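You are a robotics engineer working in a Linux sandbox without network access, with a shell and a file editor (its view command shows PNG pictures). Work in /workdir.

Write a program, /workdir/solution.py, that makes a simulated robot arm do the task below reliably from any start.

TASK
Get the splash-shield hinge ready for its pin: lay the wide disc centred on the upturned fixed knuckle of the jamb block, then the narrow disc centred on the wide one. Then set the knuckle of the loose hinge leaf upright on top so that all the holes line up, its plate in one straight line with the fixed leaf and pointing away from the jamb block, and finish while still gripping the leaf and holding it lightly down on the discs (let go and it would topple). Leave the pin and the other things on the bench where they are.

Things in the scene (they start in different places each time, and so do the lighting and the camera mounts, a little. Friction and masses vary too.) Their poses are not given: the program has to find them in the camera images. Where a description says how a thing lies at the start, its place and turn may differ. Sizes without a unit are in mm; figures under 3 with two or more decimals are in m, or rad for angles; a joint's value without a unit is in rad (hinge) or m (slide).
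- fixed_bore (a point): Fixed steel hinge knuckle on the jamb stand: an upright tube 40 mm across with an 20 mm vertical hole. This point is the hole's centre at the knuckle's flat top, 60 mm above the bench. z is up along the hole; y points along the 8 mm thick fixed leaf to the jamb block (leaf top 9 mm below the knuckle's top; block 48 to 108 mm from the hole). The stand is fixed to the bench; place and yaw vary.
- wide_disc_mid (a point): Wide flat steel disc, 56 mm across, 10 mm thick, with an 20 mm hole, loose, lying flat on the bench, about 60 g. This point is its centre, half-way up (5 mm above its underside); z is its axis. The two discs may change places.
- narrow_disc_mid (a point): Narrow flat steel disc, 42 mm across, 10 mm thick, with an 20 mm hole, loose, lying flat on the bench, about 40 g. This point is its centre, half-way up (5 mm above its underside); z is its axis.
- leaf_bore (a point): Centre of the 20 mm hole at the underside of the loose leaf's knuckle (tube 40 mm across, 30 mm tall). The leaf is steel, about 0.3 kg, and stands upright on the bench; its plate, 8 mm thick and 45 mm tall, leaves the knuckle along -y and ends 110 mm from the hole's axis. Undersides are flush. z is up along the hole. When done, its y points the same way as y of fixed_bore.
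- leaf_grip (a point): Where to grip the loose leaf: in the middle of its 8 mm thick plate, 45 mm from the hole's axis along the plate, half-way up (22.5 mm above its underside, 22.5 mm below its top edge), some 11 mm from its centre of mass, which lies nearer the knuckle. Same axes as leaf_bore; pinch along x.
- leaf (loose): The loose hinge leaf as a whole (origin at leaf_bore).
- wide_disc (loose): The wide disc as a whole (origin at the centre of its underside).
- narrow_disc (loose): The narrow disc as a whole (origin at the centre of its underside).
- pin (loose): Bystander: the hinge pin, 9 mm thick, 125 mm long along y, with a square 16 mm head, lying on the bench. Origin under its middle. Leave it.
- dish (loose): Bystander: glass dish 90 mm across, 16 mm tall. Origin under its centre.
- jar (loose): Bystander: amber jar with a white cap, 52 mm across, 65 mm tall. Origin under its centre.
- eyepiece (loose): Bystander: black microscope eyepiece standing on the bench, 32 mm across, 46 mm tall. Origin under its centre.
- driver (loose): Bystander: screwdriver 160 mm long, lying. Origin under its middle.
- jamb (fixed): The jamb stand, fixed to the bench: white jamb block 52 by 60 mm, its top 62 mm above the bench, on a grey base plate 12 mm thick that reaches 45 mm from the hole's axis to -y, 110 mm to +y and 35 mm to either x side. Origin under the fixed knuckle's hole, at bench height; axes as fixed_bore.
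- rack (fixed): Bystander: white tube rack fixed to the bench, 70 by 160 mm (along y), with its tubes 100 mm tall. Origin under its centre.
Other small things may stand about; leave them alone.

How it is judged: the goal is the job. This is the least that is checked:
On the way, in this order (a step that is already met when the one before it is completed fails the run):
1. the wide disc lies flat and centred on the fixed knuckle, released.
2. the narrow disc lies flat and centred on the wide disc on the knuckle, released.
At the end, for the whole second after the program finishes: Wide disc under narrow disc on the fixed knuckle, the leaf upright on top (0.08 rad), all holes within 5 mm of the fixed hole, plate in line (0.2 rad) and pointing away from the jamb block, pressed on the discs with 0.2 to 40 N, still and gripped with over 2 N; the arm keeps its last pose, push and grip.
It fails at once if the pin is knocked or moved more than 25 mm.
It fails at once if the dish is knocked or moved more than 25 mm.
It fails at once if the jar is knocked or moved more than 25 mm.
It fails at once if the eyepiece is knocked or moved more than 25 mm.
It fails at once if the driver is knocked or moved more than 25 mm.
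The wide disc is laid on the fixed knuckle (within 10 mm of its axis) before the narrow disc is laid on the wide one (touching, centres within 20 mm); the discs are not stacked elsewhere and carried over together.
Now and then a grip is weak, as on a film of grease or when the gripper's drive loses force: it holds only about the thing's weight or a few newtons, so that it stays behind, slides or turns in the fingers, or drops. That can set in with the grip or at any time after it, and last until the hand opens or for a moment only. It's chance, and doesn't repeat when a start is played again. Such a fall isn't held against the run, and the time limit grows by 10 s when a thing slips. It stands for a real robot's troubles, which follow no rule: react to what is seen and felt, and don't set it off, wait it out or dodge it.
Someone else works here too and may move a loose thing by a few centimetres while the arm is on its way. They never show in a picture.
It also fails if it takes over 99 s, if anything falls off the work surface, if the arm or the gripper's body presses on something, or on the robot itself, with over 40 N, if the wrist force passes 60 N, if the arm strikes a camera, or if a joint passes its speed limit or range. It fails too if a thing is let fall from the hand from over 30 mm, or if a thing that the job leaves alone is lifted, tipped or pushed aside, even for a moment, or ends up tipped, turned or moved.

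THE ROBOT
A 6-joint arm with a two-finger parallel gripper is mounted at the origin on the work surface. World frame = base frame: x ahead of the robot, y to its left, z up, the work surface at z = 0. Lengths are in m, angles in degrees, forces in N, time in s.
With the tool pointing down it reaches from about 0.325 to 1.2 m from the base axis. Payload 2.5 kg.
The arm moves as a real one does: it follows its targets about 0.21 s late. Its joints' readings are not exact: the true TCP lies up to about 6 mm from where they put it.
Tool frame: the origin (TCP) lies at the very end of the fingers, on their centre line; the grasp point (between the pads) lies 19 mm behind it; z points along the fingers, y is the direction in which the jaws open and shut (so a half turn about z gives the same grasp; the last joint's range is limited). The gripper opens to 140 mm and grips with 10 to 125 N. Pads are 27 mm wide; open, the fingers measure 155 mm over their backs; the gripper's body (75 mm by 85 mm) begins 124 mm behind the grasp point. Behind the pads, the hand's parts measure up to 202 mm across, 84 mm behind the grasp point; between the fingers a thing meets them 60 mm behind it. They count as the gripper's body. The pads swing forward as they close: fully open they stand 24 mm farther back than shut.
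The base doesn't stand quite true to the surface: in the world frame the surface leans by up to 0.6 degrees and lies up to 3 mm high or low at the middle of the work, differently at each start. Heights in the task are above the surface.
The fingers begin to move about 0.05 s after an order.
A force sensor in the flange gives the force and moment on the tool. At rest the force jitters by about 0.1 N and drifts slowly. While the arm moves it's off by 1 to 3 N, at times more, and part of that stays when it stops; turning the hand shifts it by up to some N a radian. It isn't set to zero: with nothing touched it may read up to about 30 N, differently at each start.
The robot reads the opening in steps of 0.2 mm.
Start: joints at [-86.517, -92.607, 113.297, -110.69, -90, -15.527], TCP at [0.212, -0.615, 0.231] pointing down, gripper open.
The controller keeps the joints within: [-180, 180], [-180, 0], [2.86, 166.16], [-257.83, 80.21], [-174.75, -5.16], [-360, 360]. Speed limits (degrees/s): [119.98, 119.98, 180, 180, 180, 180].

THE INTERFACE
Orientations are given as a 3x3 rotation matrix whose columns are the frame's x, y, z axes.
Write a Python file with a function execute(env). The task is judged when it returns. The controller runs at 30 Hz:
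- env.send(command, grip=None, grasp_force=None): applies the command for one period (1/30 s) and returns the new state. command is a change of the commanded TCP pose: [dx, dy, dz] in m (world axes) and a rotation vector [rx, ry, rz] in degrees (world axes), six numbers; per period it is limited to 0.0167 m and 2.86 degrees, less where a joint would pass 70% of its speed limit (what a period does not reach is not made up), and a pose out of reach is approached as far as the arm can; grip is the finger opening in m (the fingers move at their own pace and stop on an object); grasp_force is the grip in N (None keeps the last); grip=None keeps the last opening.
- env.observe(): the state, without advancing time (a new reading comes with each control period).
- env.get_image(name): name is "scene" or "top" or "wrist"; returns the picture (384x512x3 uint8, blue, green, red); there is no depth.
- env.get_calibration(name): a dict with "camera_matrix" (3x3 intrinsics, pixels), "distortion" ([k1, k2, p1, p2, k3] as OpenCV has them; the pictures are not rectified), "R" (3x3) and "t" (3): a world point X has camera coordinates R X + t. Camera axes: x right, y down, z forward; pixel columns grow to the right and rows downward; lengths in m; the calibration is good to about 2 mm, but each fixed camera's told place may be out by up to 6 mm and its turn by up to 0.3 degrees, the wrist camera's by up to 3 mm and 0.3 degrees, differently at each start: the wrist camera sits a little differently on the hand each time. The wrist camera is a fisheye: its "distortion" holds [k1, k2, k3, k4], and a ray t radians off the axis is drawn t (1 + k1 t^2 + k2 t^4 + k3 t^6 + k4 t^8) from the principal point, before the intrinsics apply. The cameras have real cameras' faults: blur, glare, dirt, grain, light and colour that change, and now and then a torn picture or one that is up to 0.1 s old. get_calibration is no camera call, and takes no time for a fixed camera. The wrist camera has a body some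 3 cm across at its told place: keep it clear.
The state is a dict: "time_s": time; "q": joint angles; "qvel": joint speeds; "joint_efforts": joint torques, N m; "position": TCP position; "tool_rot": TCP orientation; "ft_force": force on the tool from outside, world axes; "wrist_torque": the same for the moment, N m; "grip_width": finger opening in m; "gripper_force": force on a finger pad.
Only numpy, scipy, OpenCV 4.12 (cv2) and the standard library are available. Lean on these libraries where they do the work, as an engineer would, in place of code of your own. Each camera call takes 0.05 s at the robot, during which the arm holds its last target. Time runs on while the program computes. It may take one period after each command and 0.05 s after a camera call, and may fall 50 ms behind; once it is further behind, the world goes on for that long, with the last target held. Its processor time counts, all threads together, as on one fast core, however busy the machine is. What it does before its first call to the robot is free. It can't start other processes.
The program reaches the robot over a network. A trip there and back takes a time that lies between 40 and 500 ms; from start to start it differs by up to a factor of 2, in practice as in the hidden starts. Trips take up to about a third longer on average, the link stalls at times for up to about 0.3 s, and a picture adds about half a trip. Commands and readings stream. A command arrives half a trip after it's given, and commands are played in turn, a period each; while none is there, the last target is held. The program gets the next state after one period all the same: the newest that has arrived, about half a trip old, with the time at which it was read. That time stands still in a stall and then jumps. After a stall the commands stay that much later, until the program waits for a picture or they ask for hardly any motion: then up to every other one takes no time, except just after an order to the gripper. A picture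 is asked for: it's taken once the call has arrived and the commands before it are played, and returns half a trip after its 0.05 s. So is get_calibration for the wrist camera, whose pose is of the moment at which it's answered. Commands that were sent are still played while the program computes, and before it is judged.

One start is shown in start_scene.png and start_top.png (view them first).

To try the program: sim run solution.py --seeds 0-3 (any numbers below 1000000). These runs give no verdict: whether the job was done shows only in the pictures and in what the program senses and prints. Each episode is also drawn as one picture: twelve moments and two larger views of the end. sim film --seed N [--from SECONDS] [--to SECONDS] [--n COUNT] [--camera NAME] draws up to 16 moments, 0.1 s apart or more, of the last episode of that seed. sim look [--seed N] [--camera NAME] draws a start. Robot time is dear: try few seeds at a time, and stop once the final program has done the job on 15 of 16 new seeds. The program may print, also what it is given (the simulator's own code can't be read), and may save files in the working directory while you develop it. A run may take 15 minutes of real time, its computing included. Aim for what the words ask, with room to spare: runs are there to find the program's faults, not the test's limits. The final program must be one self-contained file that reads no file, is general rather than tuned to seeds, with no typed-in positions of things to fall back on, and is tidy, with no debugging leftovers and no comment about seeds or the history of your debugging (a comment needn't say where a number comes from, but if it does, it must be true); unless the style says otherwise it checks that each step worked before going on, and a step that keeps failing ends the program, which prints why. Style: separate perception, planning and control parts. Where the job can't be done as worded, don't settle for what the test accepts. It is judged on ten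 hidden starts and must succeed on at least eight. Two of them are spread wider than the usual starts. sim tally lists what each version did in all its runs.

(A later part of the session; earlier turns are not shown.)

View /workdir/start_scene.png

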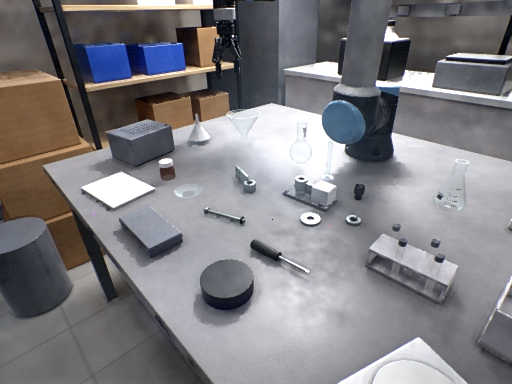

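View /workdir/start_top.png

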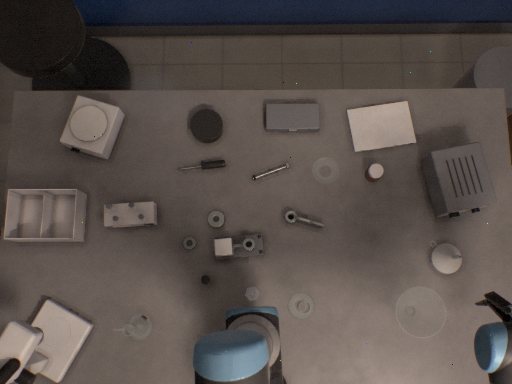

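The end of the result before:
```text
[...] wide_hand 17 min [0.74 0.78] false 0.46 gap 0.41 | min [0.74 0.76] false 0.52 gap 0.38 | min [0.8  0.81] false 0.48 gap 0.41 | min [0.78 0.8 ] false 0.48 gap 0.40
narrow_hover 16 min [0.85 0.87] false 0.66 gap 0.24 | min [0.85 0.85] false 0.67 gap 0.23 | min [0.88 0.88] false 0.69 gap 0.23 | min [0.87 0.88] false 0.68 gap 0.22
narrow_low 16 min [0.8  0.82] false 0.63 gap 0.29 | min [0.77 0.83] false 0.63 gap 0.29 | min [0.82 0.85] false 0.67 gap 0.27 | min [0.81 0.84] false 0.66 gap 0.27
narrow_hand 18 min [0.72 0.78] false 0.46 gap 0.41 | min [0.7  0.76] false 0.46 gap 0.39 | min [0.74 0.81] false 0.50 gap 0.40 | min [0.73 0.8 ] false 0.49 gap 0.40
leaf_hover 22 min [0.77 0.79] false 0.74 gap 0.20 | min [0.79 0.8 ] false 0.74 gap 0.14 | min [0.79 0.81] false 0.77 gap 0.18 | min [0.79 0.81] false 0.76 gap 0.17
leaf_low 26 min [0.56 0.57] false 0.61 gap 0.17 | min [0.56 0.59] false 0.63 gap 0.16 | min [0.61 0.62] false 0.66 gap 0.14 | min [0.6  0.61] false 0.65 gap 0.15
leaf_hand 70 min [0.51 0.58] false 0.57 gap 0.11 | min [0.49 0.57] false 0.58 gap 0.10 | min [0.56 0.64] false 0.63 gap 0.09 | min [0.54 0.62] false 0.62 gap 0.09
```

```bash
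cd /workdir && wc -l solution.py && sed -n 1,620p solution.py
```

```bash
cd /workdir && sed -n 620,1200p solution.py; cat dev/ed.py
```

```text
1184 solution.py
"""Stack two discs and a loose hinge leaf on the fixed knuckle of a jamb stand.

Perception: wire models of the parts are matched to the edges in the pictures.
Planning:   the bench's height, and grasp directions that keep clear of the neighbours.
Control:    smooth moves, moves that stop on touch, and the gripper.
Job:        the steps in order, each one checked and repeated if need be.

Lengths are in m and angles in rad unless noted. A pose is (x, y, z, yaw); the tool always points down.
"""
from collections import Counter, deque, namedtuple

import cv2
import numpy as np
from scipy import fft
from scipy.optimize import linear_sum_assignment

cv2.setNumThreads(1)

MM = 1e-3

BORE_RADIUS = 10 * MM
KNUCKLE_RADIUS = 20 * MM
DISC_RADIUS = {"wide": 28 * MM, "narrow": 21 * MM}
DISC_HEIGHT = 10 * MM
FIXED_KNUCKLE_HEIGHT = 60 * MM
BASE_PLATE_HEIGHT = 12 * MM
LEAF_KNUCKLE_HEIGHT = 30 * MM
PLATE_THICKNESS = 8 * MM
PLATE_HEIGHT = 45 * MM
PLATE_END = 110 * MM
LEAF_GRIP = 45 * MM
RACK_DECK_HEIGHT = 60 * MM

ORDER = ("wide", "narrow", "leaf")
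SEAT_HEIGHT = {name: FIXED_KNUCKLE_HEIGHT + i * DISC_HEIGHT for i, name in enumerate(ORDER)}


class Setback(Exception):
    """A step did not work; the message says why."""


def wrap(angle):
    return (angle + np.pi) % (2 * np.pi) - np.pi


def turn(xy, yaw):
    """Points (..., 2) turned by yaw about the origin."""
    c, s = np.cos(yaw), np.sin(yaw)
    xy = np.asarray(xy, float)
    return np.stack([c * xy[..., 0] - s * xy[..., 1], s * xy[..., 0] + c * xy[..., 1]], -1)


def distance(a, b):
    """Level distance between two points or poses."""
    return float(np.hypot(a[0] - b[0], a[1] - b[1]))


# ======================================================================================
# Perception
# ======================================================================================

class Camera:
    """A calibrated pinhole or fisheye camera at a known pose."""

    def __init__(self, calibration, fisheye=False):
        self.K = np.array(calibration["camera_matrix"], float)
        self.distortion = np.array(calibration["distortion"], float)
        self.R = np.array(calibration["R"], float)
        self.t = np.array(calibration["t"], float)
        self.centre = -self.R.T @ self.t
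        self.fisheye = fisheye

    def project(self, points):
        """Pixels (..., 2) of world points (..., 3)."""
        local = points.reshape(-1, 3) @ self.R.T + self.t
        xy = local[:, :2] / np.maximum(local[:, 2:], 1e-3)
        if self.fisheye:
            pixels = cv2.fisheye.distortPoints(xy[None], self.K, self.distortion)[0]
        else:
            # Written out because cv2.projectPoints also computes costly Jacobians.
            k1, k2, p1, p2, k3 = self.distortion
            x, y = xy.T
            r2 = x * x + y * y
            gain = 1 + r2 * (k1 + r2 * (k2 + r2 * k3))
            bent = np.stack([x * gain + 2 * p1 * x * y + p2 * (r2 + 2 * x * x),
                             y * gain + 2 * p2 * x * y + p1 * (r2 + 2 * y * y)], -1)
            pixels = bent * np.diag(self.K)[:2] + self.K[:2, 2]
        return pixels.reshape(points.shape[:-1] + (2,))

    def slide(self, point, z):
        """The point at height z on the line of sight through the given point."""
        ray = point - self.centre
        return self.centre + ray * (z - self.centre[2]) / ray[2]


# Points on a part's edges. `inward` points onto the upper face; `polarity` (0 to 1) says
# how surely that is the brighter side. The weights add up to 1.
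Edges = namedtuple("Edges", "points inward polarity weight")
CHAMFER = 0.8 * MM


def arc_edge(radius, z, hole, polarity, weight, count, span=(0, 360)):
    """A level arc about the part's axis, between two angles given in degrees."""
    angle = np.radians(span[0] + (np.arange(count) + 0.5) / count * (span[1] - span[0]))
    outward = np.stack([np.cos(angle), np.sin(angle)], -1)
    return Edges(np.column_stack([radius * outward, np.full(count, z)]),
                 outward if hole else -outward,
                 np.full(count, polarity), np.full(count, weight / count))


def line_edge(start, end, z, polarity, weight, count):
    """A level line that has the upper face on its left."""
    start, end = np.array(start), np.array(end)
    along = (np.arange(count)[:, None] + 0.5) / count
    inward = turn((end - start) / np.linalg.norm(end - start), np.pi / 2)
    return Edges(np.column_stack([start + along * (end - start), np.full(count, z)]),
                 np.tile(inward, (count, 1)),
                 np.full(count, polarity), np.full(count, weight / count))


def join(*parts):
    points, inward, polarity, weight = (np.concatenate(field) for field in zip(*parts))
    return Edges(points, inward, polarity, weight / weight.sum())


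def rim_edge(radius, z, span=(0, 360)):
    return arc_edge(radius - CHAMFER, z, False, 0.0, 1.4, 48, span)


def ring_edges(radius, z, hole_polarity, span=(0, 360)):
    return [arc_edge(BORE_RADIUS, z, True, hole_polarity, 1.0, 24), rim_edge(radius, z, span)]


def strip_edges(half_width, y0, y1, z, polarity, weight, count):
    return [line_edge((half_width, y0), (half_width, y1), z, polarity, weight / 2, count),
            line_edge((-half_width, y1), (-half_width, y0), z, polarity, weight / 2, count)]


def rectangle_edges(half_width, y0, y1, z, weight, count):
    """The outline of a white upper face."""
    return strip_edges(half_width, y0, y1, z, 1.0, weight / 2, count) + [
        line_edge((-half_width, y0), (half_width, y0), z, 1.0, weight / 4, count),
        line_edge((half_width, y1), (-half_width, y1), z, 1.0, weight / 4, count)]


def slanted_disc_edges(radius):
    """A disc seen at a slant from +x between the fingers, which shows its lower edges too."""
    return join(arc_edge(BORE_RADIUS, DISC_HEIGHT, True, 0.0, 1.0, 24),
                arc_edge(BORE_RADIUS, CHAMFER, True, 0.0, 0.4, 10, (115, 245)),
                arc_edge(radius - CHAMFER, DISC_HEIGHT, False, 0.0, 0.6, 20, (-60, 60)),
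                arc_edge(radius - CHAMFER, DISC_HEIGHT, False, 0.0, 0.8, 20, (120, 240)),
                arc_edge(radius - CHAMFER / 2, CHAMFER, False, 0.0, 0.6, 20, (-60, 60)))


LEAF_RIM_SPAN = (-65, 245)      # the plate takes up the rest
LEAF_RING = ring_edges(KNUCKLE_RADIUS, LEAF_KNUCKLE_HEIGHT, 0.5, LEAF_RIM_SPAN)
FIXED_RING = ring_edges(KNUCKLE_RADIUS, FIXED_KNUCKLE_HEIGHT, 0.5)
BLOCK = rectangle_edges(24.5 * MM, 50 * MM, 106.5 * MM, 62 * MM, 2.5, 10)     # inside its rounded edges
RACK = join(*rectangle_edges(35 * MM, -80 * MM, 80 * MM, RACK_DECK_HEIGHT, 1.0, 16))

# A part's wire model, the height of the top of its hole, and whether its yaw matters.
Model = namedtuple("Model", "edges top has_yaw")
MODELS = {
    "wide": Model(join(*ring_edges(DISC_RADIUS["wide"], DISC_HEIGHT, 0.2)), DISC_HEIGHT, False),
    "narrow": Model(join(*ring_edges(DISC_RADIUS["narrow"], DISC_HEIGHT, 0.2)), DISC_HEIGHT, False),
    "leaf": Model(join(*LEAF_RING, *strip_edges(PLATE_THICKNESS / 2 - CHAMFER / 2, -PLATE_END,
                                                -24 * MM, PLATE_HEIGHT, 0.3, 2.0, 20)),
                  LEAF_KNUCKLE_HEIGHT, True),
    "jamb": Model(join(*FIXED_RING, *BLOCK), FIXED_KNUCKLE_HEIGHT, True),
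}
# From afar, a disc's face stands out against the shadow around it.
DISTANT_MODELS = {**MODELS, **{
    name: Model(join(arc_edge(BORE_RADIUS, DISC_HEIGHT, True, 0.4, 1.0, 24),
                     arc_edge(radius - CHAMFER / 2, DISC_HEIGHT, False, 0.35, 1.4, 48)),
                DISC_HEIGHT, False) for name, radius in DISC_RADIUS.items()}}
WIDE_RIM = join(rim_edge(DISC_RADIUS["wide"], DISC_HEIGHT))
LEAF_RIM = join(LEAF_RING[1])
IN_HAND = {"wide": slanted_disc_edges(DISC_RADIUS["wide"]),
           "narrow": slanted_disc_edges(DISC_RADIUS["narrow"]),
           "leaf": join(*ring_edges(KNUCKLE_RADIUS, LEAF_KNUCKLE_HEIGHT, 0.0, LEAF_RIM_SPAN))}

Match = namedtuple("Match", "pose score")
LEVEL, LEVEL_AND_YAW, POSITION = (0, 1), (0, 1, 3), (0, 1, 2)


def sample(image, pixels, interpolation=cv2.INTER_LINEAR):
    """Values of an image at sub-pixel places (rows, columns, 2)."""
    return cv2.remap(image, pixels.astype(np.float32), None, interpolation,
                     borderMode=cv2.BORDER_REPLICATE)


def gradient_of(image):
    return np.dstack([cv2.Scharr(image, cv2.CV_32F, 1, 0), cv2.Scharr(image, cv2.CV_32F, 0, 1)]) / 32


def soften(gradient, floor):
    """Gradients scaled to about unit length where they stand out from `floor`."""
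    return gradient / np.sqrt(gradient[..., :1] ** 2 + gradient[..., 1:] ** 2 + floor ** 2)


def orientation(gradient, floor, blur):
    """Edge directions as doubled-angle vectors, so that steps and thin lines count alike."""
    gx, gy = cv2.split(gradient)
    tensor = cv2.GaussianBlur(np.dstack([gx * gx - gy * gy, 2 * gx * gy, gx * gx + gy * gy]), (0, 0), blur)
    return tensor[..., :2] / (tensor[..., 2:] + floor ** 2)


def level_grey(picture):
    """A picture in grey, at a standard exposure."""
    grey = cv2.cvtColor(picture, cv2.COLOR_BGR2GRAY).astype(np.float32)
    return grey * (128 / max(float(grey.mean()), 1.0))


class View:
    """A grey image from a known camera pose, ready for matching."""

    def __init__(self, grey, camera):
        self.camera = camera
        self.grey = cv2.GaussianBlur(grey, (0, 0), 0.5)
        self.gradient = gradient_of(self.grey)
        grain = float(np.median(np.linalg.norm(self.gradient[90:250:2, 130:380:2], axis=-1)))
        self.floor = 1.5 * grain + 1.2
        self.field = np.dstack([soften(self.gradient, self.floor),
                                orientation(self.gradient, self.floor, 0.7 if camera.fisheye else 0.4)])

    def plan(self, low, high, z, step):
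        """The level plane z between two corners, as an image indexed [x, y], with its grid."""
        x, y = (np.arange(a, b, step) for a, b in zip(low, high))
        grid = np.stack(np.broadcast_arrays(x[:, None], y[None, :], z), -1)
        return sample(self.grey, self.camera.project(grid)), grid

    def draw(self, edges, poses):
        """Pixels and inward normals (poses, points, 2) of a wire model at several poses."""
        poses = np.atleast_2d(poses)
        yaw = poses[:, 3:]
        points = np.empty((len(poses), len(edges.points), 3))
        points[..., :2] = turn(edges.points[:, :2], yaw) + poses[:, None, :2]
        points[..., 2] = edges.points[:, 2] + poses[:, 2:3]
        pixels = self.camera.project(points)
        points[..., :2] += turn(edges.inward, yaw + np.pi / 2) * 0.5 * MM
        along = self.camera.project(points) - pixels
        along /= np.hypot(along[..., :1], along[..., 1:]) + 1e-9
        return pixels, np.stack([-along[..., 1], along[..., 0]], -1)

    def agreement(self, edges, pixels, normals):
        """How well the picture's edges follow the drawn ones: 1 at best, about 0 by chance."""
        seen = sample(self.field, pixels)
        nx, ny = normals[..., 0], normals[..., 1]
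        across = seen[..., 0] * nx + seen[..., 1] * ny
        either_way = seen[..., 2] * (nx * nx - ny * ny) + seen[..., 3] * (2 * nx * ny)
        return (edges.polarity * across + (1 - edges.polarity) * either_way) @ edges.weight

    def best_of(self, edges, poses):
        scores = self.agreement(edges, *self.draw(edges, poses))
        best = int(np.argmax(scores))
        return Match(np.array(poses[best]), float(scores[best]))

    def yaw_search(self, edges, pose, reach, step):
        """The best turn of a pose, up to `reach` degrees either way."""
        yaws = np.radians(np.arange(-reach, reach + step / 2, step))
        return self.best_of(edges, pose + np.outer(yaws, [0, 0, 0, 1]))

    def shift_search(self, edges, pose, reach, step):
        """The best level shift of a pose, up to `reach` in x and y."""
        ticks = np.arange(-reach, reach + step / 2, step)
        shifts = np.stack(np.meshgrid(ticks, ticks), -1).reshape(-1, 2)
        pixels, normals = self.draw(edges, pose + np.vstack([np.zeros(4), MM * np.eye(4)[:2]]))
        moved = pixels[0] + np.tensordot(shifts, (pixels[1:] - pixels[0]) / MM, 1)
        scores = self.agreement(edges, moved, normals[0])
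        best = int(np.argmax(scores))
        return Match(pose + np.r_[shifts[best], 0, 0], float(scores[best]))

    def refine(self, edges, pose, free=LEVEL):
        """Sub-pixel fit of the pose's components `free` to the edges close by."""
        pose = np.array(pose, float)
        free = list(free)
        nudges = np.vstack([np.zeros(4), 1e-4 * np.eye(4)[free]])
        offsets = np.linspace(-2.5, 2.5, 21)
        for spread in (1.4, 1.2, 1.0, 1.0, 1.0):
            pixels, normals = self.draw(edges, pose + nudges)
            normal = normals[0]
            jacobian = (((pixels[1:] - pixels[0]) * normal).sum(-1) / 1e-4).T
            line = pixels[0][:, None] + offsets[:, None] * normal[:, None]
            slope = (sample(self.gradient, line, cv2.INTER_CUBIC) * normal[:, None]).sum(-1)
            slope = np.maximum(slope, -slope * (1 - edges.polarity[:, None]))
            pull = slope ** 2 * np.exp(-0.5 * (offsets / spread) ** 2) + 1e-9
            error = pull @ offsets / pull.sum(1)
            strength = pull.max(1)
            root = np.sqrt(edges.weight * strength / (strength + (2 * self.floor) ** 2))
            pose[free] += np.linalg.lstsq(jacobian * root[:, None], error * root, rcond=1e-4)[0]
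        return self.best_of(edges, [pose])

    def fit(self, edges, pose, reach):
        """Search about a pose for a model of known yaw, and refine the result."""
        return self.refine(edges, self.shift_search(edges, pose, reach, 0.75 * MM).pose)


def find_rings(view, low, high, z):
    """Centres of rings with a bore between two corners of the level plane z, likeliest first."""
    step, margin = 2 * MM, 32 * MM
    image, grid = view.plan(np.subtract(low, margin), np.add(high, margin), z, step)
    features = cv2.split(orientation(gradient_of(image), view.floor, 0.4))
    ticks = np.arange(-16, 17) * step
    u, v = np.meshgrid(ticks, ticks)
    angle = 2 * np.arctan2(v, u)

    def circle_response(radius):
        band = np.exp(-0.5 * ((np.hypot(u, v) - radius) / (0.6 * step)) ** 2)
        band /= band.sum()
        return sum(cv2.filter2D(feature, -1, (band * wave(angle)).astype(np.float32))
                   for feature, wave in zip(features, (np.cos, np.sin)))

    response = circle_response(BORE_RADIUS) + np.maximum(
        *(circle_response(radius - CHAMFER) for radius in DISC_RADIUS.values()))
    peaks = (response == cv2.dilate(response, np.ones((13, 13)))) & (response > 0.25)
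    peaks &= np.all((grid[..., :2] >= low) & (grid[..., :2] <= high), axis=-1)
    return grid[peaks][np.argsort(-response[peaks])]


def match_at_ring(view, model, ring, base, likely_yaw=None):
    """The best match of a part that stands at height `base` and has its hole seen at `ring`.

    Another yaw than `likely_yaw` is only believed if it fits clearly better.
    """
    pose = np.r_[view.camera.slide(ring, base + model.top)[:2], base, 0.0]
    if not model.has_yaw:
        return view.shift_search(model.edges, pose, 3 * MM, MM)

    def polish(start):
        shifted = view.shift_search(model.edges, start.pose, 3 * MM, MM)
        return view.yaw_search(model.edges, shifted.pose, 3, 0.5)

    # The closer the camera, the narrower the peak that the steps must not miss.
    match = polish(view.yaw_search(model.edges, pose, 180, 1 if view.camera.fisheye else 3))
    if likely_yaw is None:
        return match
    likely = polish(view.yaw_search(model.edges, pose + [0, 0, 0, likely_yaw], 5, 0.5))
    return likely if likely.score > match.score - 0.08 else match


def find_parts(view, models, low, high, base, allowed):
    """Share out the allowed rings seen between two corners among the parts in `models`."""
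    rings = [ring for ring in find_rings(view, low, high, base + 15 * MM) if allowed(ring)][:8]
    if not rings:
        return {}
    names = list(models)
    matches = [[match_at_ring(view, models[name], ring, base) for ring in rings] for name in names]
    scores = np.array([[max(match.score, 0) for match in row] for row in matches])
    return {names[i]: matches[i][j] for i, j in zip(*linear_sum_assignment(-scores ** 3))}


def find_part_near(view, names, guess, reach, taken=()):
    """Which of the named parts lies near a guessed pose, and its match; `taken` holes are left."""
    plane = guess[2] + 15 * MM
    centre = view.camera.slide(guess[:3] + [0, 0, MODELS[names[0]].top], plane)[:2]
    taken = [view.camera.slide(hole, plane) for hole in taken]
    rings = [ring for ring in find_rings(view, centre - reach, centre + reach, plane)
             if all(distance(ring, hole) > 24 * MM for hole in taken)][:3]
    found = [(name, match_at_ring(view, MODELS[name], ring, guess[2], guess[3]))
             for ring in rings for name in names]
    if not found:
        return names[0], Match(guess, 0.0)
    name, match = max(found, key=lambda item: item[1].score - 1.5 * distance(item[1].pose, guess))
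    model = MODELS[name]
    fine = view.refine(model.edges, match.pose, LEVEL_AND_YAW if model.has_yaw else LEVEL)
    return name, Match(fine.pose, max(match.score, fine.score))


def confirm_leaf(view, pose):
    """The leaf very near a known pose. Its yaw is hardly searched: fingers can pass for the plate."""
    knuckle = view.fit(IN_HAND["leaf"], pose, 12 * MM)
    turned = view.yaw_search(MODELS["leaf"].edges, knuckle.pose, 3, 0.5)
    return Match(turned.pose, min(knuckle.score, turned.score))


def find_rack(view, low, high):
    """The tube rack's white deck between two corners."""
    step = 6 * MM
    image, grid = view.plan(low, high, RACK_DECK_HEIGHT, step)
    gy, gx = cv2.split(soften(gradient_of(cv2.GaussianBlur(image, (0, 0), 0.8)), view.floor))
    shape = [fft.next_fast_len(size + 16) for size in image.shape]
    spectrum = fft.fft2(gx + 1j * gy, shape)
    found = []
    for yaw in np.radians(np.arange(-90, 90, 6)):
        cells = np.round(turn(RACK.points[:, :2], yaw) / step).astype(int)
        kernel = np.zeros(shape, np.complex64)
        np.add.at(kernel, tuple(cells.T), turn(RACK.inward, yaw) @ [1, 1j] * RACK.weight)
        response = fft.ifft2(spectrum * fft.fft2(kernel).conj()).real[:len(grid), :grid.shape[1]]
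        _, score, _, (column, row) = cv2.minMaxLoc(np.ascontiguousarray(response))
        found.append(Match(np.r_[grid[row, column, :2], 0, yaw], score))
    found.sort(key=lambda match: -match.score)
    fits = [view.refine(RACK, view.shift_search(RACK, match.pose, step, 2 * MM).pose, LEVEL_AND_YAW)
            for match in found[:6]]
    return max(fits, key=lambda match: match.score)


def find_clutter(view, centre, inner, outer):
    """Edges and dark patches in a ring about a point on the bench, as rows of (x, y, strength)."""
    image, grid = view.plan(centre[:2] - outer, centre[:2] + outer, centre[2] + 5 * MM, 2 * MM)
    image = np.log(image + 8)
    radius = np.linalg.norm(grid[..., :2] - centre[:2], axis=-1)
    zone = (radius > inner) & (radius < outer)
    edge = np.linalg.norm(gradient_of(image), axis=-1)
    dark = np.median(image[zone]) - image
    strength = np.clip(np.maximum((edge - 0.025) / 0.15, (dark - 0.5) / 0.5), 0, 1) ** 2
    zone &= strength > 0
    return np.column_stack([grid[zone][:, :2], strength[zone]])


class Cameras:
    """Takes views with the top camera and, while the arm is at rest, with the wrist camera."""

    def __init__(self, env):
        self.env = env
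        self.top_camera = Camera(env.get_calibration("top"))
        self.wrist_calibration = env.get_calibration("wrist")
        camera, state = Camera(self.wrist_calibration, fisheye=True), env.observe()
        tool_rot = np.array(state["tool_rot"])
        self.mount_rot = camera.R @ tool_rot
        self.mount_offset = tool_rot.T @ (camera.centre - state["position"])

    def grey(self, name):
        """Two pictures averaged, or the median of three if the first two differ (one is torn)."""
        pictures = [level_grey(self.env.get_image(name)) for _ in range(2)]
        change = cv2.blur(pictures[0] - pictures[1], (3, 3))
        change = np.abs(change - cv2.blur(change, (15, 15)))
        if change.mean(axis=1).max() > 3 * np.median(change) + 2:
            pictures.append(level_grey(self.env.get_image(name)))
            return np.median(pictures, axis=0)
        return (pictures[0] + pictures[1]) / 2

    def top(self):
        return View(self.grey("top"), self.top_camera)

    def wrist(self):
        grey, state = self.grey("wrist"), self.env.observe()
        tool_rot = np.array(state["tool_rot"])
        R = self.mount_rot @ tool_rot.T
        t = -R @ (state["position"] + tool_rot @ self.mount_offset)
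        return View(grey, Camera({**self.wrist_calibration, "R": R, "t": t}, fisheye=True))


# ======================================================================================
# Planning
# ======================================================================================

SEARCH_LOW, SEARCH_HIGH = (0.25, -0.6), (0.95, 0.6)
MIN_REACH = 0.33
CROWDED_REACH = 0.45        # closer to the base than this, the jaws are kept side-on to it

# Upright boxes that cover a thing: (half width in x, y from, y to, height).
RACK_BOX = (35 * MM, -80 * MM, 80 * MM, 100 * MM)
BASE_PLATE = (35 * MM, -45 * MM, 110 * MM, BASE_PLATE_HEIGHT)
BOXES = {
    "rack": [RACK_BOX],
    "jamb": [BASE_PLATE, (26 * MM, 48 * MM, 108 * MM, 62 * MM),
             (KNUCKLE_RADIUS, -KNUCKLE_RADIUS, 48 * MM, SEAT_HEIGHT["narrow"])],
    "leaf": [(KNUCKLE_RADIUS, -KNUCKLE_RADIUS, KNUCKLE_RADIUS, LEAF_KNUCKLE_HEIGHT),
             (PLATE_THICKNESS / 2, -PLATE_END, 0.0, PLATE_HEIGHT)],
    **{name: [(radius, -radius, radius, DISC_HEIGHT)] for name, radius in DISC_RADIUS.items()},
}


class BenchHeight:
    """The bench's height in the robot's readings: a tilted plane, learnt from touches."""

    OFFSET, TILT, LOCAL = 2.7 * MM, 0.007, 0.6 * MM       # standard deviations

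    def __init__(self, middle):
        self.middle = middle
        self.plane = np.zeros(3)
        self.prior = np.diag([self.OFFSET, self.TILT, self.TILT]) ** 2
        self.covariance = self.prior.copy()

    def _row(self, place):
        return np.r_[1.0, place[:2] - self.middle]

    def at(self, place):
        return float(self._row(place) @ self.plane)

    def doubt(self, place):
        row = self._row(place)
        return float(np.sqrt(row @ self.covariance @ row + self.LOCAL ** 2))

    def learn(self, place, height):
        if abs(height - self.at(place)) > 3.5 * self.doubt(place):
            self.covariance = self.prior.copy()       # an earlier touch must have been false
        row = self._row(place)
        gain = self.covariance @ row / self.doubt(place) ** 2
        self.plane += gain * (height - self.at(place))
        self.covariance -= np.outer(gain, row @ self.covariance)


def fingertip_setback(opening):
    """How far the fingertips stand behind the TCP: modelled as a swing on 100 mm links."""
    shut = -0.049
    return 0.1 * (np.sqrt(1 - shut ** 2) - np.sqrt(1 - (shut + opening / 0.2) ** 2))


def tool_yaw(yaw):
    """The same direction within the turn that the hand is kept to."""
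    return wrap(yaw - np.pi / 2) + np.pi / 2


def tool_yaw_along(pose):
    """The yaw that puts the tool's x axis, and so the camera, on a part's +y side."""
    return tool_yaw(pose[3] + np.pi / 2)


def tool_pose_for(place, offset, z, yaw):
    """The tool pose that has `place` at `offset` in the level frame of the hand."""
    return np.r_[place[:2] - turn(offset, yaw), z, yaw]


def box_distance(point, pose, box):
    """Level distance from a point to a box of a thing at `pose`; 0 inside it."""
    half_width, y0, y1, _ = box
    x, y = turn(point[:2] - pose[:2], -pose[3])
    return float(np.hypot(max(abs(x) - half_width, 0), max(y0 - y, y - y1, 0)))


def obstacle_points(poses):
    """Points on the outlines of things, as rows of (x, y, weight, height)."""
    rows = [np.empty((0, 4))]
    for name, pose in poses.items():
        for half_width, y0, y1, height in BOXES[name]:
            outline = join(*rectangle_edges(half_width, y0, y1, height, 1.0, 40)).points
            rows.append(np.column_stack([turn(outline[:, :2], pose[3]) + pose[:2],
                                         np.full(len(outline), 3.0), outline[:, 2]]))
    return np.vstack(rows)


def preferred_yaw(place, usual):
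    if np.hypot(*place[:2]) < CROWDED_REACH:
        return tool_yaw(np.arctan2(place[1], place[0]) + np.pi)
    return usual


def choose_grasp_yaw(place, opening, neighbours, clutter, preferred):
    """The jaw direction that keeps the open hand farthest from what stands about a disc."""
    clutter = np.column_stack([clutter, np.full(len(clutter), 45 * MM)])
    points = np.vstack([obstacle_points(neighbours), clutter])
    points = points[np.linalg.norm(points[:, :2] - place[:2], axis=1) < 0.12]
    heights = [40 * MM, 70 * MM]
    half_length = opening / 2 + np.interp(points[:, 3], heights, [8 * MM, 32 * MM])
    half_width = np.interp(points[:, 3], heights, [14 * MM, 19 * MM])
    turns = np.radians(np.arange(-90, 90.1, 3))
    local = np.abs(turn(points[:, :2] - place[:2], -(preferred + turns)[:, None]))
    beside, beyond = local[..., 0] - half_width, local[..., 1] - half_length
    gap = (np.hypot(np.maximum(beside, 0), np.maximum(beyond, 0))
           + np.minimum(np.maximum(beside, beyond), 0))
    cost = np.maximum(1 - gap / (22 * MM), 0) ** 3 @ points[:, 2] + 0.5 * turns ** 2
    return preferred + turns[np.argmin(cost)]


# ======================================================================================
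# Control
# ======================================================================================

class Arm:
    """Moves the tool, pointing down, and works the gripper."""

    RATE = 30
    SPEED = 0.35
    TURN_RATE = np.radians(80)
    WRIST_RATE = np.radians(105)
    RAMP = np.hanning(13)[1:-1]
    BUMP_FORCE = 14.0
    TOUCH_FORCE = 2.7
    CAREFUL_LEAD = 0.85 * MM    # on the bare bench, each mm of lead can press with about 45 N
    STIFFNESS = 20 / MM         # N per m of lead, on the high side, when pressing on the stack

    def __init__(self, env):
        self.env = env
        self.state = env.observe()
        self.forces = deque([self.state["ft_force"][2]], maxlen=16)
        self.target = self._reading(np.pi / 2)
        self.held_width = None
        self.grip_force = 0.0

    def _reading(self, near_yaw):
        rot = self.state["tool_rot"]
        yaw = near_yaw + wrap(np.arctan2(rot[1][0], rot[0][0]) - near_yaw)
        return np.r_[self.state["position"], yaw]

    @property
    def pose(self):
        return self._reading(self.target[3])

    @property
    def time(self):
        return self.state["time_s"]

    @property
    def width(self):
        return self.state["grip_width"]

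    @property
    def pad_force(self):
        return self.state["gripper_force"]

    def force(self):
        """The upward force on the tool, smoothed; it has an unknown offset."""
        return float(np.mean(list(self.forces)[-4:]))

    def _force_rise(self):
        """How far the upward force lies over what it was a moment ago."""
        return self.forces[-1] - float(np.median(list(self.forces)[:10]))

    def _step(self, change=(0.0, 0.0, 0.0, 0.0), **gripper):
        self.target = self.target + change
        self.state = self.env.send([*change[:3], 0.0, 0.0, np.degrees(change[3])], **gripper)
        self.forces.append(self.state["ft_force"][2])
        if self.held_width is not None and abs(self.width - self.held_width) > 4 * MM:
            self.held_width = None
            raise Setback("the part slipped out of the fingers")

    def _jump_to_height(self, z):
        self._step((0.0, 0.0, float(np.clip(z - self.target[2], -15 * MM, 15 * MM)), 0.0))
```

```text

    def wait(self, seconds):
        for _ in range(round(seconds * self.RATE)):
            self._step()

    def move(self, goal, speed=SPEED):
        """Send a straight move with smooth ends. The arm arrives a little later: see settle."""
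        change = goal - self.target
        swing = wrap(np.arctan2(goal[1], goal[0]) - np.arctan2(self.target[1], self.target[0]))
        seconds = max(np.linalg.norm(change[:3]) / speed, abs(change[3]) / self.TURN_RATE,
                      abs(change[3] - swing) / self.WRIST_RATE, abs(swing) / np.radians(55))
        if seconds < 1e-4:
            return
        profile = np.convolve(np.ones(int(seconds * self.RATE) + 1), self.RAMP)
        for share in profile / profile.sum():
            self._step(change * share)
            if change[2] < 0 and self._force_rise() > self.BUMP_FORCE:
                self._jump_to_height(self.pose[2] + 10 * MM)
                self.wait(0.4)
                raise Setback("the hand met something on its way down")

    def move_to_height(self, z, speed=SPEED):
        self.move(np.r_[self.target[:2], z, self.target[3]], speed)

    def settle(self, tolerance=0.3 * MM):
        """Wait until the arm rests at its target, making up for any motion the controller cut."""
        scale = np.array([1, 1, 1, 0.1])
        for _ in range(2):
            deadline = self.time + 1.8
            resting_at, resting_since = self.pose, self.time
            while self.time < deadline:
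                if np.linalg.norm((self.pose - resting_at) * scale) > 0.08 * MM:
                    resting_at, resting_since = self.pose, self.time
                error = np.linalg.norm((self.pose - self.target) * scale)
                if error < tolerance or (error < 1.2 * MM and self.time > resting_since + 0.12):
                    return
                self._step()
            goal, self.target = self.target, self.pose
            self.move(goal)
        raise Setback("the arm did not reach its target")

    def touch(self, likely_below, lowest, back_off, lead=1.3 * MM):
        """Feel the way down; return the height of contact, or None if there is none by `lowest`.

        The target is kept only `lead` ahead of the tool, and less where contact is likely, which
        bounds the force however late the readings come. On contact the target jumps to
        `back_off` above it.
        """
        self.settle()
        self.wait(0.15)
        self.forces.extend([self.force()] * self.forces.maxlen)
        while self.pose[2] > lowest:
            z = self.pose[2]
            if self._force_rise() > self.TOUCH_FORCE:
                self._jump_to_height(z + back_off)
                return z
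            self._jump_to_height(min(self.target[2], z - (self.CAREFUL_LEAD if z < likely_below else lead)))
        self._jump_to_height(lowest)
        return None

    def press(self, free_force, wanted, lowest):
        """Push down from a light contact until the force is about `wanted`; return the force."""
        for _ in range(6):
            self.wait(0.5)
            push = self.force() - free_force
            if abs(push - wanted) < 0.25 * wanted or (push < wanted and self.target[2] <= lowest + 1e-6):
                break
            self._jump_to_height(max(self.target[2] - (wanted - push) / self.STIFFNESS, lowest))
        return push

    def still_holds(self):
        """Whether something is between the fingers once they have come to rest."""
        self.held_width = None
        self.wait(0.4)
        if self.width > MM:
            self.held_width = self.width
        return self.held_width is not None

    def grip_is_weak(self):
        return self.pad_force < 0.5 * self.grip_force

    def start_opening(self, opening):
        self.held_width = None
        self._step(grip=opening)

    def open(self, opening):
        self.start_opening(opening)
        deadline = self.time + 1.5
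        while abs(self.width - opening) > 1.5 * MM:
            if self.time > deadline:
                raise Setback("the fingers did not open")
            self._step()

    def close_on(self, width, force):
        """Close the fingers and check that they hold something of about this width."""
        start, self.grip_force = self.width, force
        self._step(grip=0.0, grasp_force=force)
        deadline = self.time + 1.5
        last_width, last_change = start, self.time
        while self.time < deadline and (self.width > start - MM or self.time < last_change + 0.2):
            self._step()
            if abs(self.width - last_width) > 0.3 * MM:
                last_width, last_change = self.width, self.time
        if not width - 5 * MM < self.width < width + 2.5 * MM:
            raise Setback(f"the fingers closed to {self.width / MM:.0f} mm, not {width / MM:.0f} mm")
        self.held_width = self.width


# ======================================================================================
# The job
# ======================================================================================

# A part in the fingers: where its hole lies in the hand's level frame, how far its underside
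# lies below the TCP, and (for the leaf) how far it seems to, going by its size in the picture.
Hold = namedtuple("Hold", "offset drop seeming_drop", defaults=[None])


class Job:
    TRAVEL_HEIGHT = 122 * MM        # of the TCP; a carried part then clears the rack's tubes
    SEARCH_HEIGHT = 220 * MM
    SURE = 0.65                     # least score of a match found anywhere in a wide view
    SEEN = 0.56                     # the same, where the thing is expected
    GLIMPSED = 0.42                 # the same, where it is known to be
    CENTRED = 2.5 * MM              # a disc farther than this from the axis is laid again
    DISC_GRIP_FORCE = 30.0
    LEAF_GRIP_FORCE = 80.0
    PRESS_FORCE = 7.0
    TRIES = 5

    def __init__(self, env):
        self.cameras = Cameras(env)
        self.arm = Arm(env)
        self.camera_offset = self.cameras.mount_offset[:2] * [1, -1]
        self.bench = BenchHeight(np.add(SEARCH_LOW, SEARCH_HIGH) / 2)
        self.poses = {}             # where the things were last seen
        self.origins = {}           # the tool's pose when it took each part off the bench
        self.carried = None         # the part that was gripped last, until the fingers open
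        self.sag = 0.0              # how far it may have sunk in the fingers
        self.on_stack = set()       # discs last seen lying on the knuckle
        self.done = 0               # how many of them lie centred
        self.axis = None            # the jamb's pose as the wrist camera saw it
        self.felt_bases = []        # the height of its base, going by each contact with the stack
        self.jaw_middle = 0.0       # where the camera sees the jaws meet, across the hand

    def run(self):
        self.survey()
        self.leave_home()
        failures = Counter()
        while True:
            name = ORDER[self.done]
            try:
                if name == "leaf":
                    self.seat_leaf(self.pick_leaf())
                    return
                if name == "wide" and "narrow" in self.on_stack:
                    self.take_narrow_disc_away()
                self.lay_disc(name, self.pick_disc(name))
                self.check_stack(self.view_stack(), ORDER.index(name) + 1)
            except Setback as setback:
                print(f"{self.arm.time:.1f} s, {name} part: {setback}")
                failures[name] += 1
                self.back_away()
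                if failures[name] == self.TRIES:
                    raise Setback(f"the {name} part failed {self.TRIES} times; last, {setback}")

    # ---- finding things ----

    def is_free_ring(self, ring):
        """Whether a ring is within reach and off the rack, whose tubes look much the same."""
        if "rack" in self.poses and box_distance(ring, self.poses["rack"], RACK_BOX) < 8 * MM:
            return False
        return np.hypot(*ring[:2]) > MIN_REACH

    def survey(self):
        """Find the things roughly, from above."""
        for _ in range(3):
            view = self.cameras.top()
            rack = find_rack(view, SEARCH_LOW, SEARCH_HIGH)
            if rack.score > self.SEEN:
                self.poses["rack"] = rack.pose
            found = find_parts(view, DISTANT_MODELS, SEARCH_LOW, SEARCH_HIGH, 0.0, self.is_free_ring)
            self.poses.update({name: match.pose for name, match in found.items() if match.score > self.SEEN})
            if "jamb" in self.poses:
                return
        raise Setback("the jamb stand is not to be seen")

    def leave_home(self):
        """Swing about the base, at the starting height, to the near side of the work."""
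        home = self.arm.target
        bearing = min(np.arctan2(pose[1], pose[0]) for pose in self.poses.values())
        yaw = (home[3] + tool_yaw_along(self.poses["jamb"])) / 2
        self.arm.move(np.r_[turn([np.hypot(*home[:2]), 0], bearing), home[2], yaw])

    def search(self, name):
        """Look for a lost part from high up: first where the hand is, then across the bench."""
        jamb = self.poses["jamb"]
        reach, bearing = np.hypot(*jamb[:2]), np.arctan2(jamb[1], jamb[0])
        places = [turn([max(0.9 * reach, 0.5), 0], bearing + angle) for angle in (0.45, -0.1, -0.65)]
        places.sort(key=lambda place: distance(place, self.arm.target))
        models = {other: MODELS[other] for other in ORDER[self.done:]}
        self.rise()
        self.arm.start_opening(140 * MM)
        for place in [self.arm.target[:2]] + places:
            self.travel(np.r_[place, self.SEARCH_HEIGHT, self.arm.target[3]])
            view = self.look()
            centre = view.camera.centre[:2]
            knuckle = view.camera.slide(np.r_[jamb[:2], jamb[2] + SEAT_HEIGHT["narrow"]], 15 * MM)
            found = find_parts(view, models, centre - 0.28, centre + 0.28, self.bench.at(centre),
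                               lambda ring: self.is_free_ring(ring) and distance(ring, knuckle) > 25 * MM)
            if name in found and found[name].score > self.SURE:
                self.poses[name] = found[name].pose
                return
        raise Setback("it is not to be seen anywhere on the bench")

    def look(self):
        self.arm.settle()
        return self.cameras.wrist()

    def locate(self, name, view):
        """Measure a part on the bench; it may have been moved, or taken for the other disc."""
        guess = self.poses.pop(name)
        guess[2] = self.bench.at(guess)
        lookalikes = ["wide", "narrow"] if name == "wide" else [name]
        taken = [np.r_[pose[:2], pose[2] + MODELS[other].top]
                 for other, pose in self.poses.items() if other in MODELS]
        seen, match = find_part_near(view, lookalikes, guess, 75 * MM, taken)
        if match.score < self.SEEN:
            raise Setback("it is not where it was last seen")
        if seen != name and seen in self.poses:
            self.poses[name] = self.poses[seen]
        self.poses[seen] = match.pose
        if seen != name:
            raise Setback("the other disc lies there")
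        return match.pose.copy()

    def neighbours(self, name, view):
        """The known things about a part, measured again in the view."""
        near = {}
        for other, pose in self.poses.items():
            if other != name and other not in self.on_stack and distance(pose, self.poses[name]) < 0.22:
                edges = RACK if other == "rack" else MODELS[other].edges
                guess = np.r_[pose[:2], self.bench.at(pose), pose[3]]
                match = view.shift_search(edges, guess, 20 * MM, 1.5 * MM)
                near[other] = match.pose if match.score > self.GLIMPSED else pose
        return near

    def measure_hold(self, name, view, hold):
        """Where a held part lies in the hand, by the same camera that measures its seat."""
        tool = self.arm.pose
        guess = np.r_[tool[:2] + turn(hold.offset, tool[3]), tool[2] - hold.drop,
                      tool[3] - (np.pi / 2 if name == "leaf" else 0)]
        match = view.fit(IN_HAND[name], guess, 9 * MM)
        if match.score < self.GLIMPSED:
            self.sag = 65 * MM if name == "leaf" else DISC_RADIUS[name]
            raise Setback("it does not lie level in the fingers")
        offset = turn(match.pose[:2] - tool[:2], -tool[3])
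        if name != "leaf":
            return Hold(offset, hold.drop)
        for _ in range(3):
            match = view.refine(LEAF_RIM, match.pose, POSITION)
        return Hold(offset, hold.drop, tool[2] - match.pose[2])

    # ---- moving about ----

    def rise(self):
        clear = self.bench.at(self.arm.target) + self.TRAVEL_HEIGHT
        if self.arm.target[2] < clear - 5 * MM:
            self.arm.move_to_height(clear, 0.25)

    def travel(self, goal):
        """Go up to the travelling height, then across to a pose at that height or above."""
        self.rise()
        self.arm.move(goal)

    def hover(self, place, offset, yaw):
        self.travel(tool_pose_for(place, offset, self.bench.at(place) + self.TRAVEL_HEIGHT, yaw))

    def above_bench(self, place, opening, raised=0.0):
        """The TCP height from which the bench is felt for."""
        margin = 3.3 * self.bench.doubt(place) + MM
        return self.bench.at(place) - fingertip_setback(opening) + raised + margin

    def touch_bench(self, opening, back_off, raised=0.0):
        """Feel for the bench, or a support up to `raised` above it; return the height felt."""
        place = self.arm.target
        expected = self.bench.at(place) - fingertip_setback(opening)
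        doubt = self.bench.doubt(place)
        contact = self.arm.touch(expected + raised + 1.5 * doubt, expected - 4 * doubt - 10 * MM, back_off)
        if contact is None:
            raise Setback("the fingers did not meet the bench")
        height = contact + fingertip_setback(opening)
        if not raised:
            self.bench.learn(place, height)
        return height

    def grip(self, name, width, force, offset, support):
        """Close on a part that stands at height `support`; grip anew if the grip feels weak."""
        self.arm.close_on(width, force)
        if self.arm.grip_is_weak():
            self.arm.open(width + 14 * MM)
            self.arm.close_on(width, force)
        self.carried, self.sag = name, 0.0
        if name in self.on_stack:
            self.on_stack.remove(name)
        else:
            self.origins[name] = self.arm.target.copy()
        return Hold(np.array(offset), self.arm.target[2] - support)

    def release(self, opening):
        """Open the fingers; a part that was being carried should now be below them."""
        if self.carried:
            tool = self.arm.pose
            place = tool[:2] + turn([LEAF_GRIP if self.carried == "leaf" else 0, 0], tool[3])
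            self.poses[self.carried] = np.r_[place, self.bench.at(place), tool[3] - np.pi / 2]
            self.carried = None
        self.arm.open(opening)

    def put_back(self):
        """Lower the held part to where it came from, until it touches the bench."""
        origin = self.origins[self.carried]
        if distance(self.arm.target, origin) > 5 * MM:
            self.hover(origin, (0, 0), origin[3])
        self.arm.move_to_height(min(self.arm.target[2], origin[2] + self.sag + 6 * MM), 0.12)
        self.arm.touch(origin[2] + 4 * MM, origin[2] + 1.5 * MM, 0.5 * MM, lead=2.6 * MM)
        self.arm.wait(0.2)

    def back_away(self):
        """After a setback: hold nothing, and see whether a dropped part has upset the stack."""
        if self.carried and self.arm.still_holds():
            try:
                self.put_back()
            except Setback as setback:
                print(f"While putting it back: {setback}")
        by_stack = self.carried and self.axis is not None and distance(self.arm.target, self.axis) < 0.13
        self.release(np.clip(self.arm.width + 8 * MM, 26 * MM, 140 * MM))
        self.arm.wait(0.3)
        if by_stack:
            self.inspect_stack(self.view_stack())

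    # ---- the stack ----

    def seat_range(self, name):
        """The lowest and highest that the face may be on which a part is laid."""
        if self.felt_bases:
            low, high, margin = min(self.felt_bases), max(self.felt_bases), 1.5 * MM
        else:
            low = high = self.bench.at(self.poses["jamb"])
            margin = 3.3 * self.bench.doubt(self.poses["jamb"])
        return SEAT_HEIGHT[name] + np.array([low - margin, high + margin])

    def view_stack(self, stand_off=0.0):
        """Look straight down the fixed hole, or from `stand_off` farther from the block."""
        jamb = self.poses["jamb"]
        self.hover(jamb, self.camera_offset + [stand_off, 0], tool_yaw_along(jamb))
        return self.look()

    def measure_axis(self, view):
        guess = self.poses["jamb"].copy()
        guess[2] = self.bench.at(guess)
        _, jamb = find_part_near(view, ["jamb"], guess, 35 * MM)
        if jamb.score < self.SURE or view.best_of(join(*BLOCK), [jamb.pose]).score < self.GLIMPSED:
            raise Setback("the fixed knuckle and its block are not clearly seen")
        self.axis = self.poses["jamb"] = view.fit(join(*FIXED_RING), jamb.pose, 2 * MM).pose

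    def inspect_stack(self, view):
        """See which discs lie on the knuckle and whether they are centred."""
        seats = {name: np.r_[self.axis[:2], self.seat_range(name).mean(), 0.0] for name in DISC_RADIUS}
        wide, narrow = (view.fit(MODELS[name].edges, seats[name], 15 * MM) for name in ORDER[:2])
        seen = {"wide": wide} if wide.score > self.SEEN else {}
        may_be_two = "wide" in self.on_stack and "narrow" in self.origins
        if may_be_two and narrow.score > max(self.SEEN, wide.score - 0.15):
            # Only the wide disc's rim shows under the narrow one, faintly: enough to tell if it moved.
            rim = view.refine(WIDE_RIM, self.poses["wide"])
            if rim.score > 0.3 and distance(rim.pose, self.poses["wide"]) < self.CENTRED:
                seen["wide"] = Match(self.poses["wide"], rim.score)
            if seen:
                seen["narrow"] = narrow
        for name in self.on_stack - set(seen):
            del self.poses[name]
        self.on_stack = set(seen)
        self.poses.update({name: match.pose for name, match in seen.items()})
        accepted, self.done = self.done, 0
        for name, match in seen.items():
            if distance(match.pose, self.axis) > self.CENTRED + (MM if self.done < accepted else 0):
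                break
            self.done += 1

    def check_stack(self, view, count):
        """Check that the first `count` discs lie centred on the knuckle."""
        self.inspect_stack(view)
        if self.done < count:
            name = ORDER[self.done]
            if name not in self.on_stack:
                raise Setback(f"the {name} disc is not on the stack")
            offset = distance(self.poses[name], self.axis)
            raise Setback(f"the {name} disc lies {offset / MM:.1f} mm off centre")

    # ---- the discs ----

    def pick_disc(self, name):
        if name in self.on_stack:
            return self.pick_disc_off_stack(name)
        if name not in self.poses:
            self.search(name)
        width = 2 * DISC_RADIUS[name]
        opening = width + 18 * MM
        offset = (0, self.jaw_middle)
        self.rise()
        self.arm.start_opening(opening)
        place, raised = self.approach_disc(name, opening)
        self.arm.move(tool_pose_for(place, offset, self.above_bench(place, opening, raised), place[3]), 0.06)
        swing = fingertip_setback(opening) - fingertip_setback(width)
        support = self.touch_bench(opening, swing + 2 * MM, raised)
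        self.arm.settle(0.7 * MM)
        return self.grip(name, width, self.DISC_GRIP_FORCE, offset, support)

    def approach_disc(self, name, opening):
        """Bring the open fingers just above a disc, turned clear of its neighbours.

        Returns the disc's pose, with the tool's yaw, and how high a step it may lie on.
        """
        for _ in range(4):
            preferred = preferred_yaw(self.poses[name], tool_yaw_along(self.poses["jamb"]))
            self.hover(self.poses[name], self.camera_offset, preferred)
            view = self.look()
            planned = self.locate(name, view)
            if distance(planned, view.camera.centre) > 30 * MM:
                continue
            neighbours = self.neighbours(name, view)
            clutter = find_clutter(view, planned[:3], DISC_RADIUS[name] + 9 * MM, 80 * MM)
            yaw = choose_grasp_yaw(planned, opening, neighbours, clutter, preferred)
            on_plate = "jamb" in neighbours and box_distance(planned, neighbours["jamb"], BASE_PLATE) < 15 * MM
            raised = BASE_PLATE_HEIGHT if on_plate else 0.0
            self.hover(planned, (0, self.jaw_middle), yaw)
            self.arm.move_to_height(self.above_bench(planned, opening, raised) + 13 * MM, 0.2)
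            view = self.look()
            place = self.locate(name, view)
            if distance(place, planned) < 9 * MM:
                return view.fit(IN_HAND[name], np.r_[place[:3], yaw], 3 * MM).pose, raised
        raise Setback("it keeps moving")

    def pick_disc_off_stack(self, name):
        """Grip the top disc of the stack, whose height is known."""
        width = 2 * DISC_RADIUS[name]
        place, offset = self.poses[name], (0, self.jaw_middle)
        self.rise()
        self.arm.start_opening(width + 14 * MM)
        self.hover(place, offset, tool_yaw_along(self.axis))
        self.arm.move_to_height(place[2] - fingertip_setback(width) + 2.5 * MM, 0.1)
        self.arm.settle()
        return self.grip(name, width, self.DISC_GRIP_FORCE, offset, place[2])

    def take_narrow_disc_away(self):
        self.pick_disc_off_stack("narrow")
        self.put_back()
        self.release(2 * DISC_RADIUS["narrow"] + 12 * MM)
        self.inspect_stack(self.view_stack())

    def lay_disc(self, name, hold):
        view = self.view_stack()
        if name == "wide":
            self.measure_axis(view)
        else:
            self.check_stack(view, 1)
        hold = self.measure_hold(name, view, hold)
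        self.jaw_middle = hold.offset[1]
        low, high = self.seat_range(name) + hold.drop
        goal = tool_pose_for(self.axis, hold.offset, high + 5 * MM, tool_yaw_along(self.axis))
        self.arm.move(goal + [0, 0, 18 * MM, 0])
        self.arm.move(goal, 0.06)
        # A disc that slides in the fingers is not felt; it is let go all the same, and checked by eye.
        contact = self.arm.touch(0.75 * high + 0.25 * low, low - 5 * MM, 0.4 * MM)
        if contact is not None and not self.arm.grip_is_weak():
            self.felt_bases.append(contact - hold.drop - SEAT_HEIGHT[name])
        self.arm.wait(0.3)
        self.release(2 * DISC_RADIUS[name] + 12 * MM)

    # ---- the leaf ----

    def pick_leaf(self):
        if "leaf" not in self.poses:
            self.search("leaf")
        opening = PLATE_THICKNESS + 18 * MM
        offset = (LEAF_GRIP, self.jaw_middle)
        self.arm.start_opening(opening)
        goal = self.approach_leaf(offset)
        self.arm.move(np.r_[goal[:2], self.above_bench(goal, opening), goal[3]], 0.08)
        support = self.touch_bench(opening, 4.5 * MM)
        self.arm.settle(0.7 * MM)
        hold = self.grip("leaf", PLATE_THICKNESS, self.LEAF_GRIP_FORCE, offset, support)
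        hold = self.measure_hold("leaf", self.cameras.wrist(), hold)
        self.arm.move_to_height(self.arm.target[2] + 20 * MM, 0.1)
        self.check_leaf_hold(self.look(), hold)
        if self.arm.grip_is_weak():
            raise Setback("the grip has gone weak")
        return hold

    def approach_leaf(self, offset):
        """Bring the open fingers just above the plate or about it; return the pose that suits it."""
        def aim(stand_off, height):
            leaf = self.poses["leaf"]
            return tool_pose_for(leaf, np.add(offset, [stand_off, 0]), self.bench.at(leaf) + height,
                                 tool_yaw_along(leaf))

        above_plate = PLATE_HEIGHT + 14 * MM
        goal = aim(0, above_plate)
        already_there = distance(goal, self.arm.target) < 5 * MM and self.arm.target[2] < goal[2]
        for _ in range(4):
            if not already_there:
                # From farther back and higher up, the fingers hide none of the plate.
                self.travel(aim(40 * MM, self.TRAVEL_HEIGHT + 25 * MM))
                self.locate("leaf", self.look())
                self.travel(aim(0, self.TRAVEL_HEIGHT))
                self.arm.move(aim(0, above_plate), 0.2)
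            already_there = False
            match = confirm_leaf(self.look(), self.poses["leaf"])
            if match.score > self.SEEN:
                self.poses["leaf"] = match.pose
                goal = aim(0, above_plate)
                _, across = turn(goal[:2] - self.arm.target[:2], -goal[3])
                if abs(across) < 4 * MM:
                    return goal
        raise Setback("the fingers could not be lined up with its plate")

    def check_leaf_hold(self, view, hold):
        """Check that the leaf has not slid or turned in the fingers."""
        now = self.measure_hold("leaf", view, hold)
        sunk = now.seeming_drop - hold.seeming_drop
        if sunk > 5 * MM or distance(now.offset, hold.offset) > 2.2 * MM:
            self.sag = 1.5 * (max(sunk, 0) + 12 * MM)       # the picture may understate it
            raise Setback("it has shifted in the fingers")

    def seat_leaf(self, hold):
        view = self.view_stack(stand_off=40 * MM)
        self.check_leaf_hold(view, hold)
        self.check_stack(view, 2)
        self.hover(self.axis, hold.offset, tool_yaw_along(self.axis))
        self.arm.settle()
        self.arm.wait(0.15)
        free_force = self.arm.force()
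        # The whole way down is felt: the height of contact shows a slip too small to be seen.
        low, high = self.seat_range("leaf") + hold.drop
        contact = self.arm.touch(high + 2.5 * MM, low - 0.5 * MM, -0.3 * MM, lead=3 * MM)
        if contact is not None and contact > high + 0.5 * MM:
            self.sag = contact - low
            if contact < high + 3 * MM:       # the discs may have been felt too low: allow for it next time
                self.felt_bases.append(contact - hold.drop - SEAT_HEIGHT["leaf"])
            raise Setback("it met the discs too high up, so it has turned in the fingers")
        push = self.arm.press(free_force, self.PRESS_FORCE, self.arm.target[2] - 0.7 * MM)
        if push < 1.2:
            raise Setback("it does not press on the discs")
        self.check_leaf_hold(self.cameras.wrist(), hold)
        self.report(push)

    def report(self, push):
        offsets = ", ".join(f"{name} {distance(self.poses[name], self.axis) / MM:.1f}" for name in DISC_RADIUS)
        print(f"Done at {self.arm.time:.0f} s. Discs off the axis, as seen (mm): {offsets}. "
              f"Pressing with {push:.1f} N, gripping with {self.arm.pad_force:.0f} N.")


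def execute(env):
    try:
        Job(env).run()
    except Setback as setback:
        print(f"Gave up: {setback}")
def sub(a,b,f='solution.py'):
    s=open(f).read(); assert s.count(a)==1,(s.count(a),a); open(f,'w').write(s.replace(a,b))
def between(a,b,new,f='solution.py'):
    s=open(f).read(); assert s.count(a)==1,(s.count(a),a); i=s.index(a); j=s.index(b,i); open(f,'w').write(s[:i]+new+s[j:])
```

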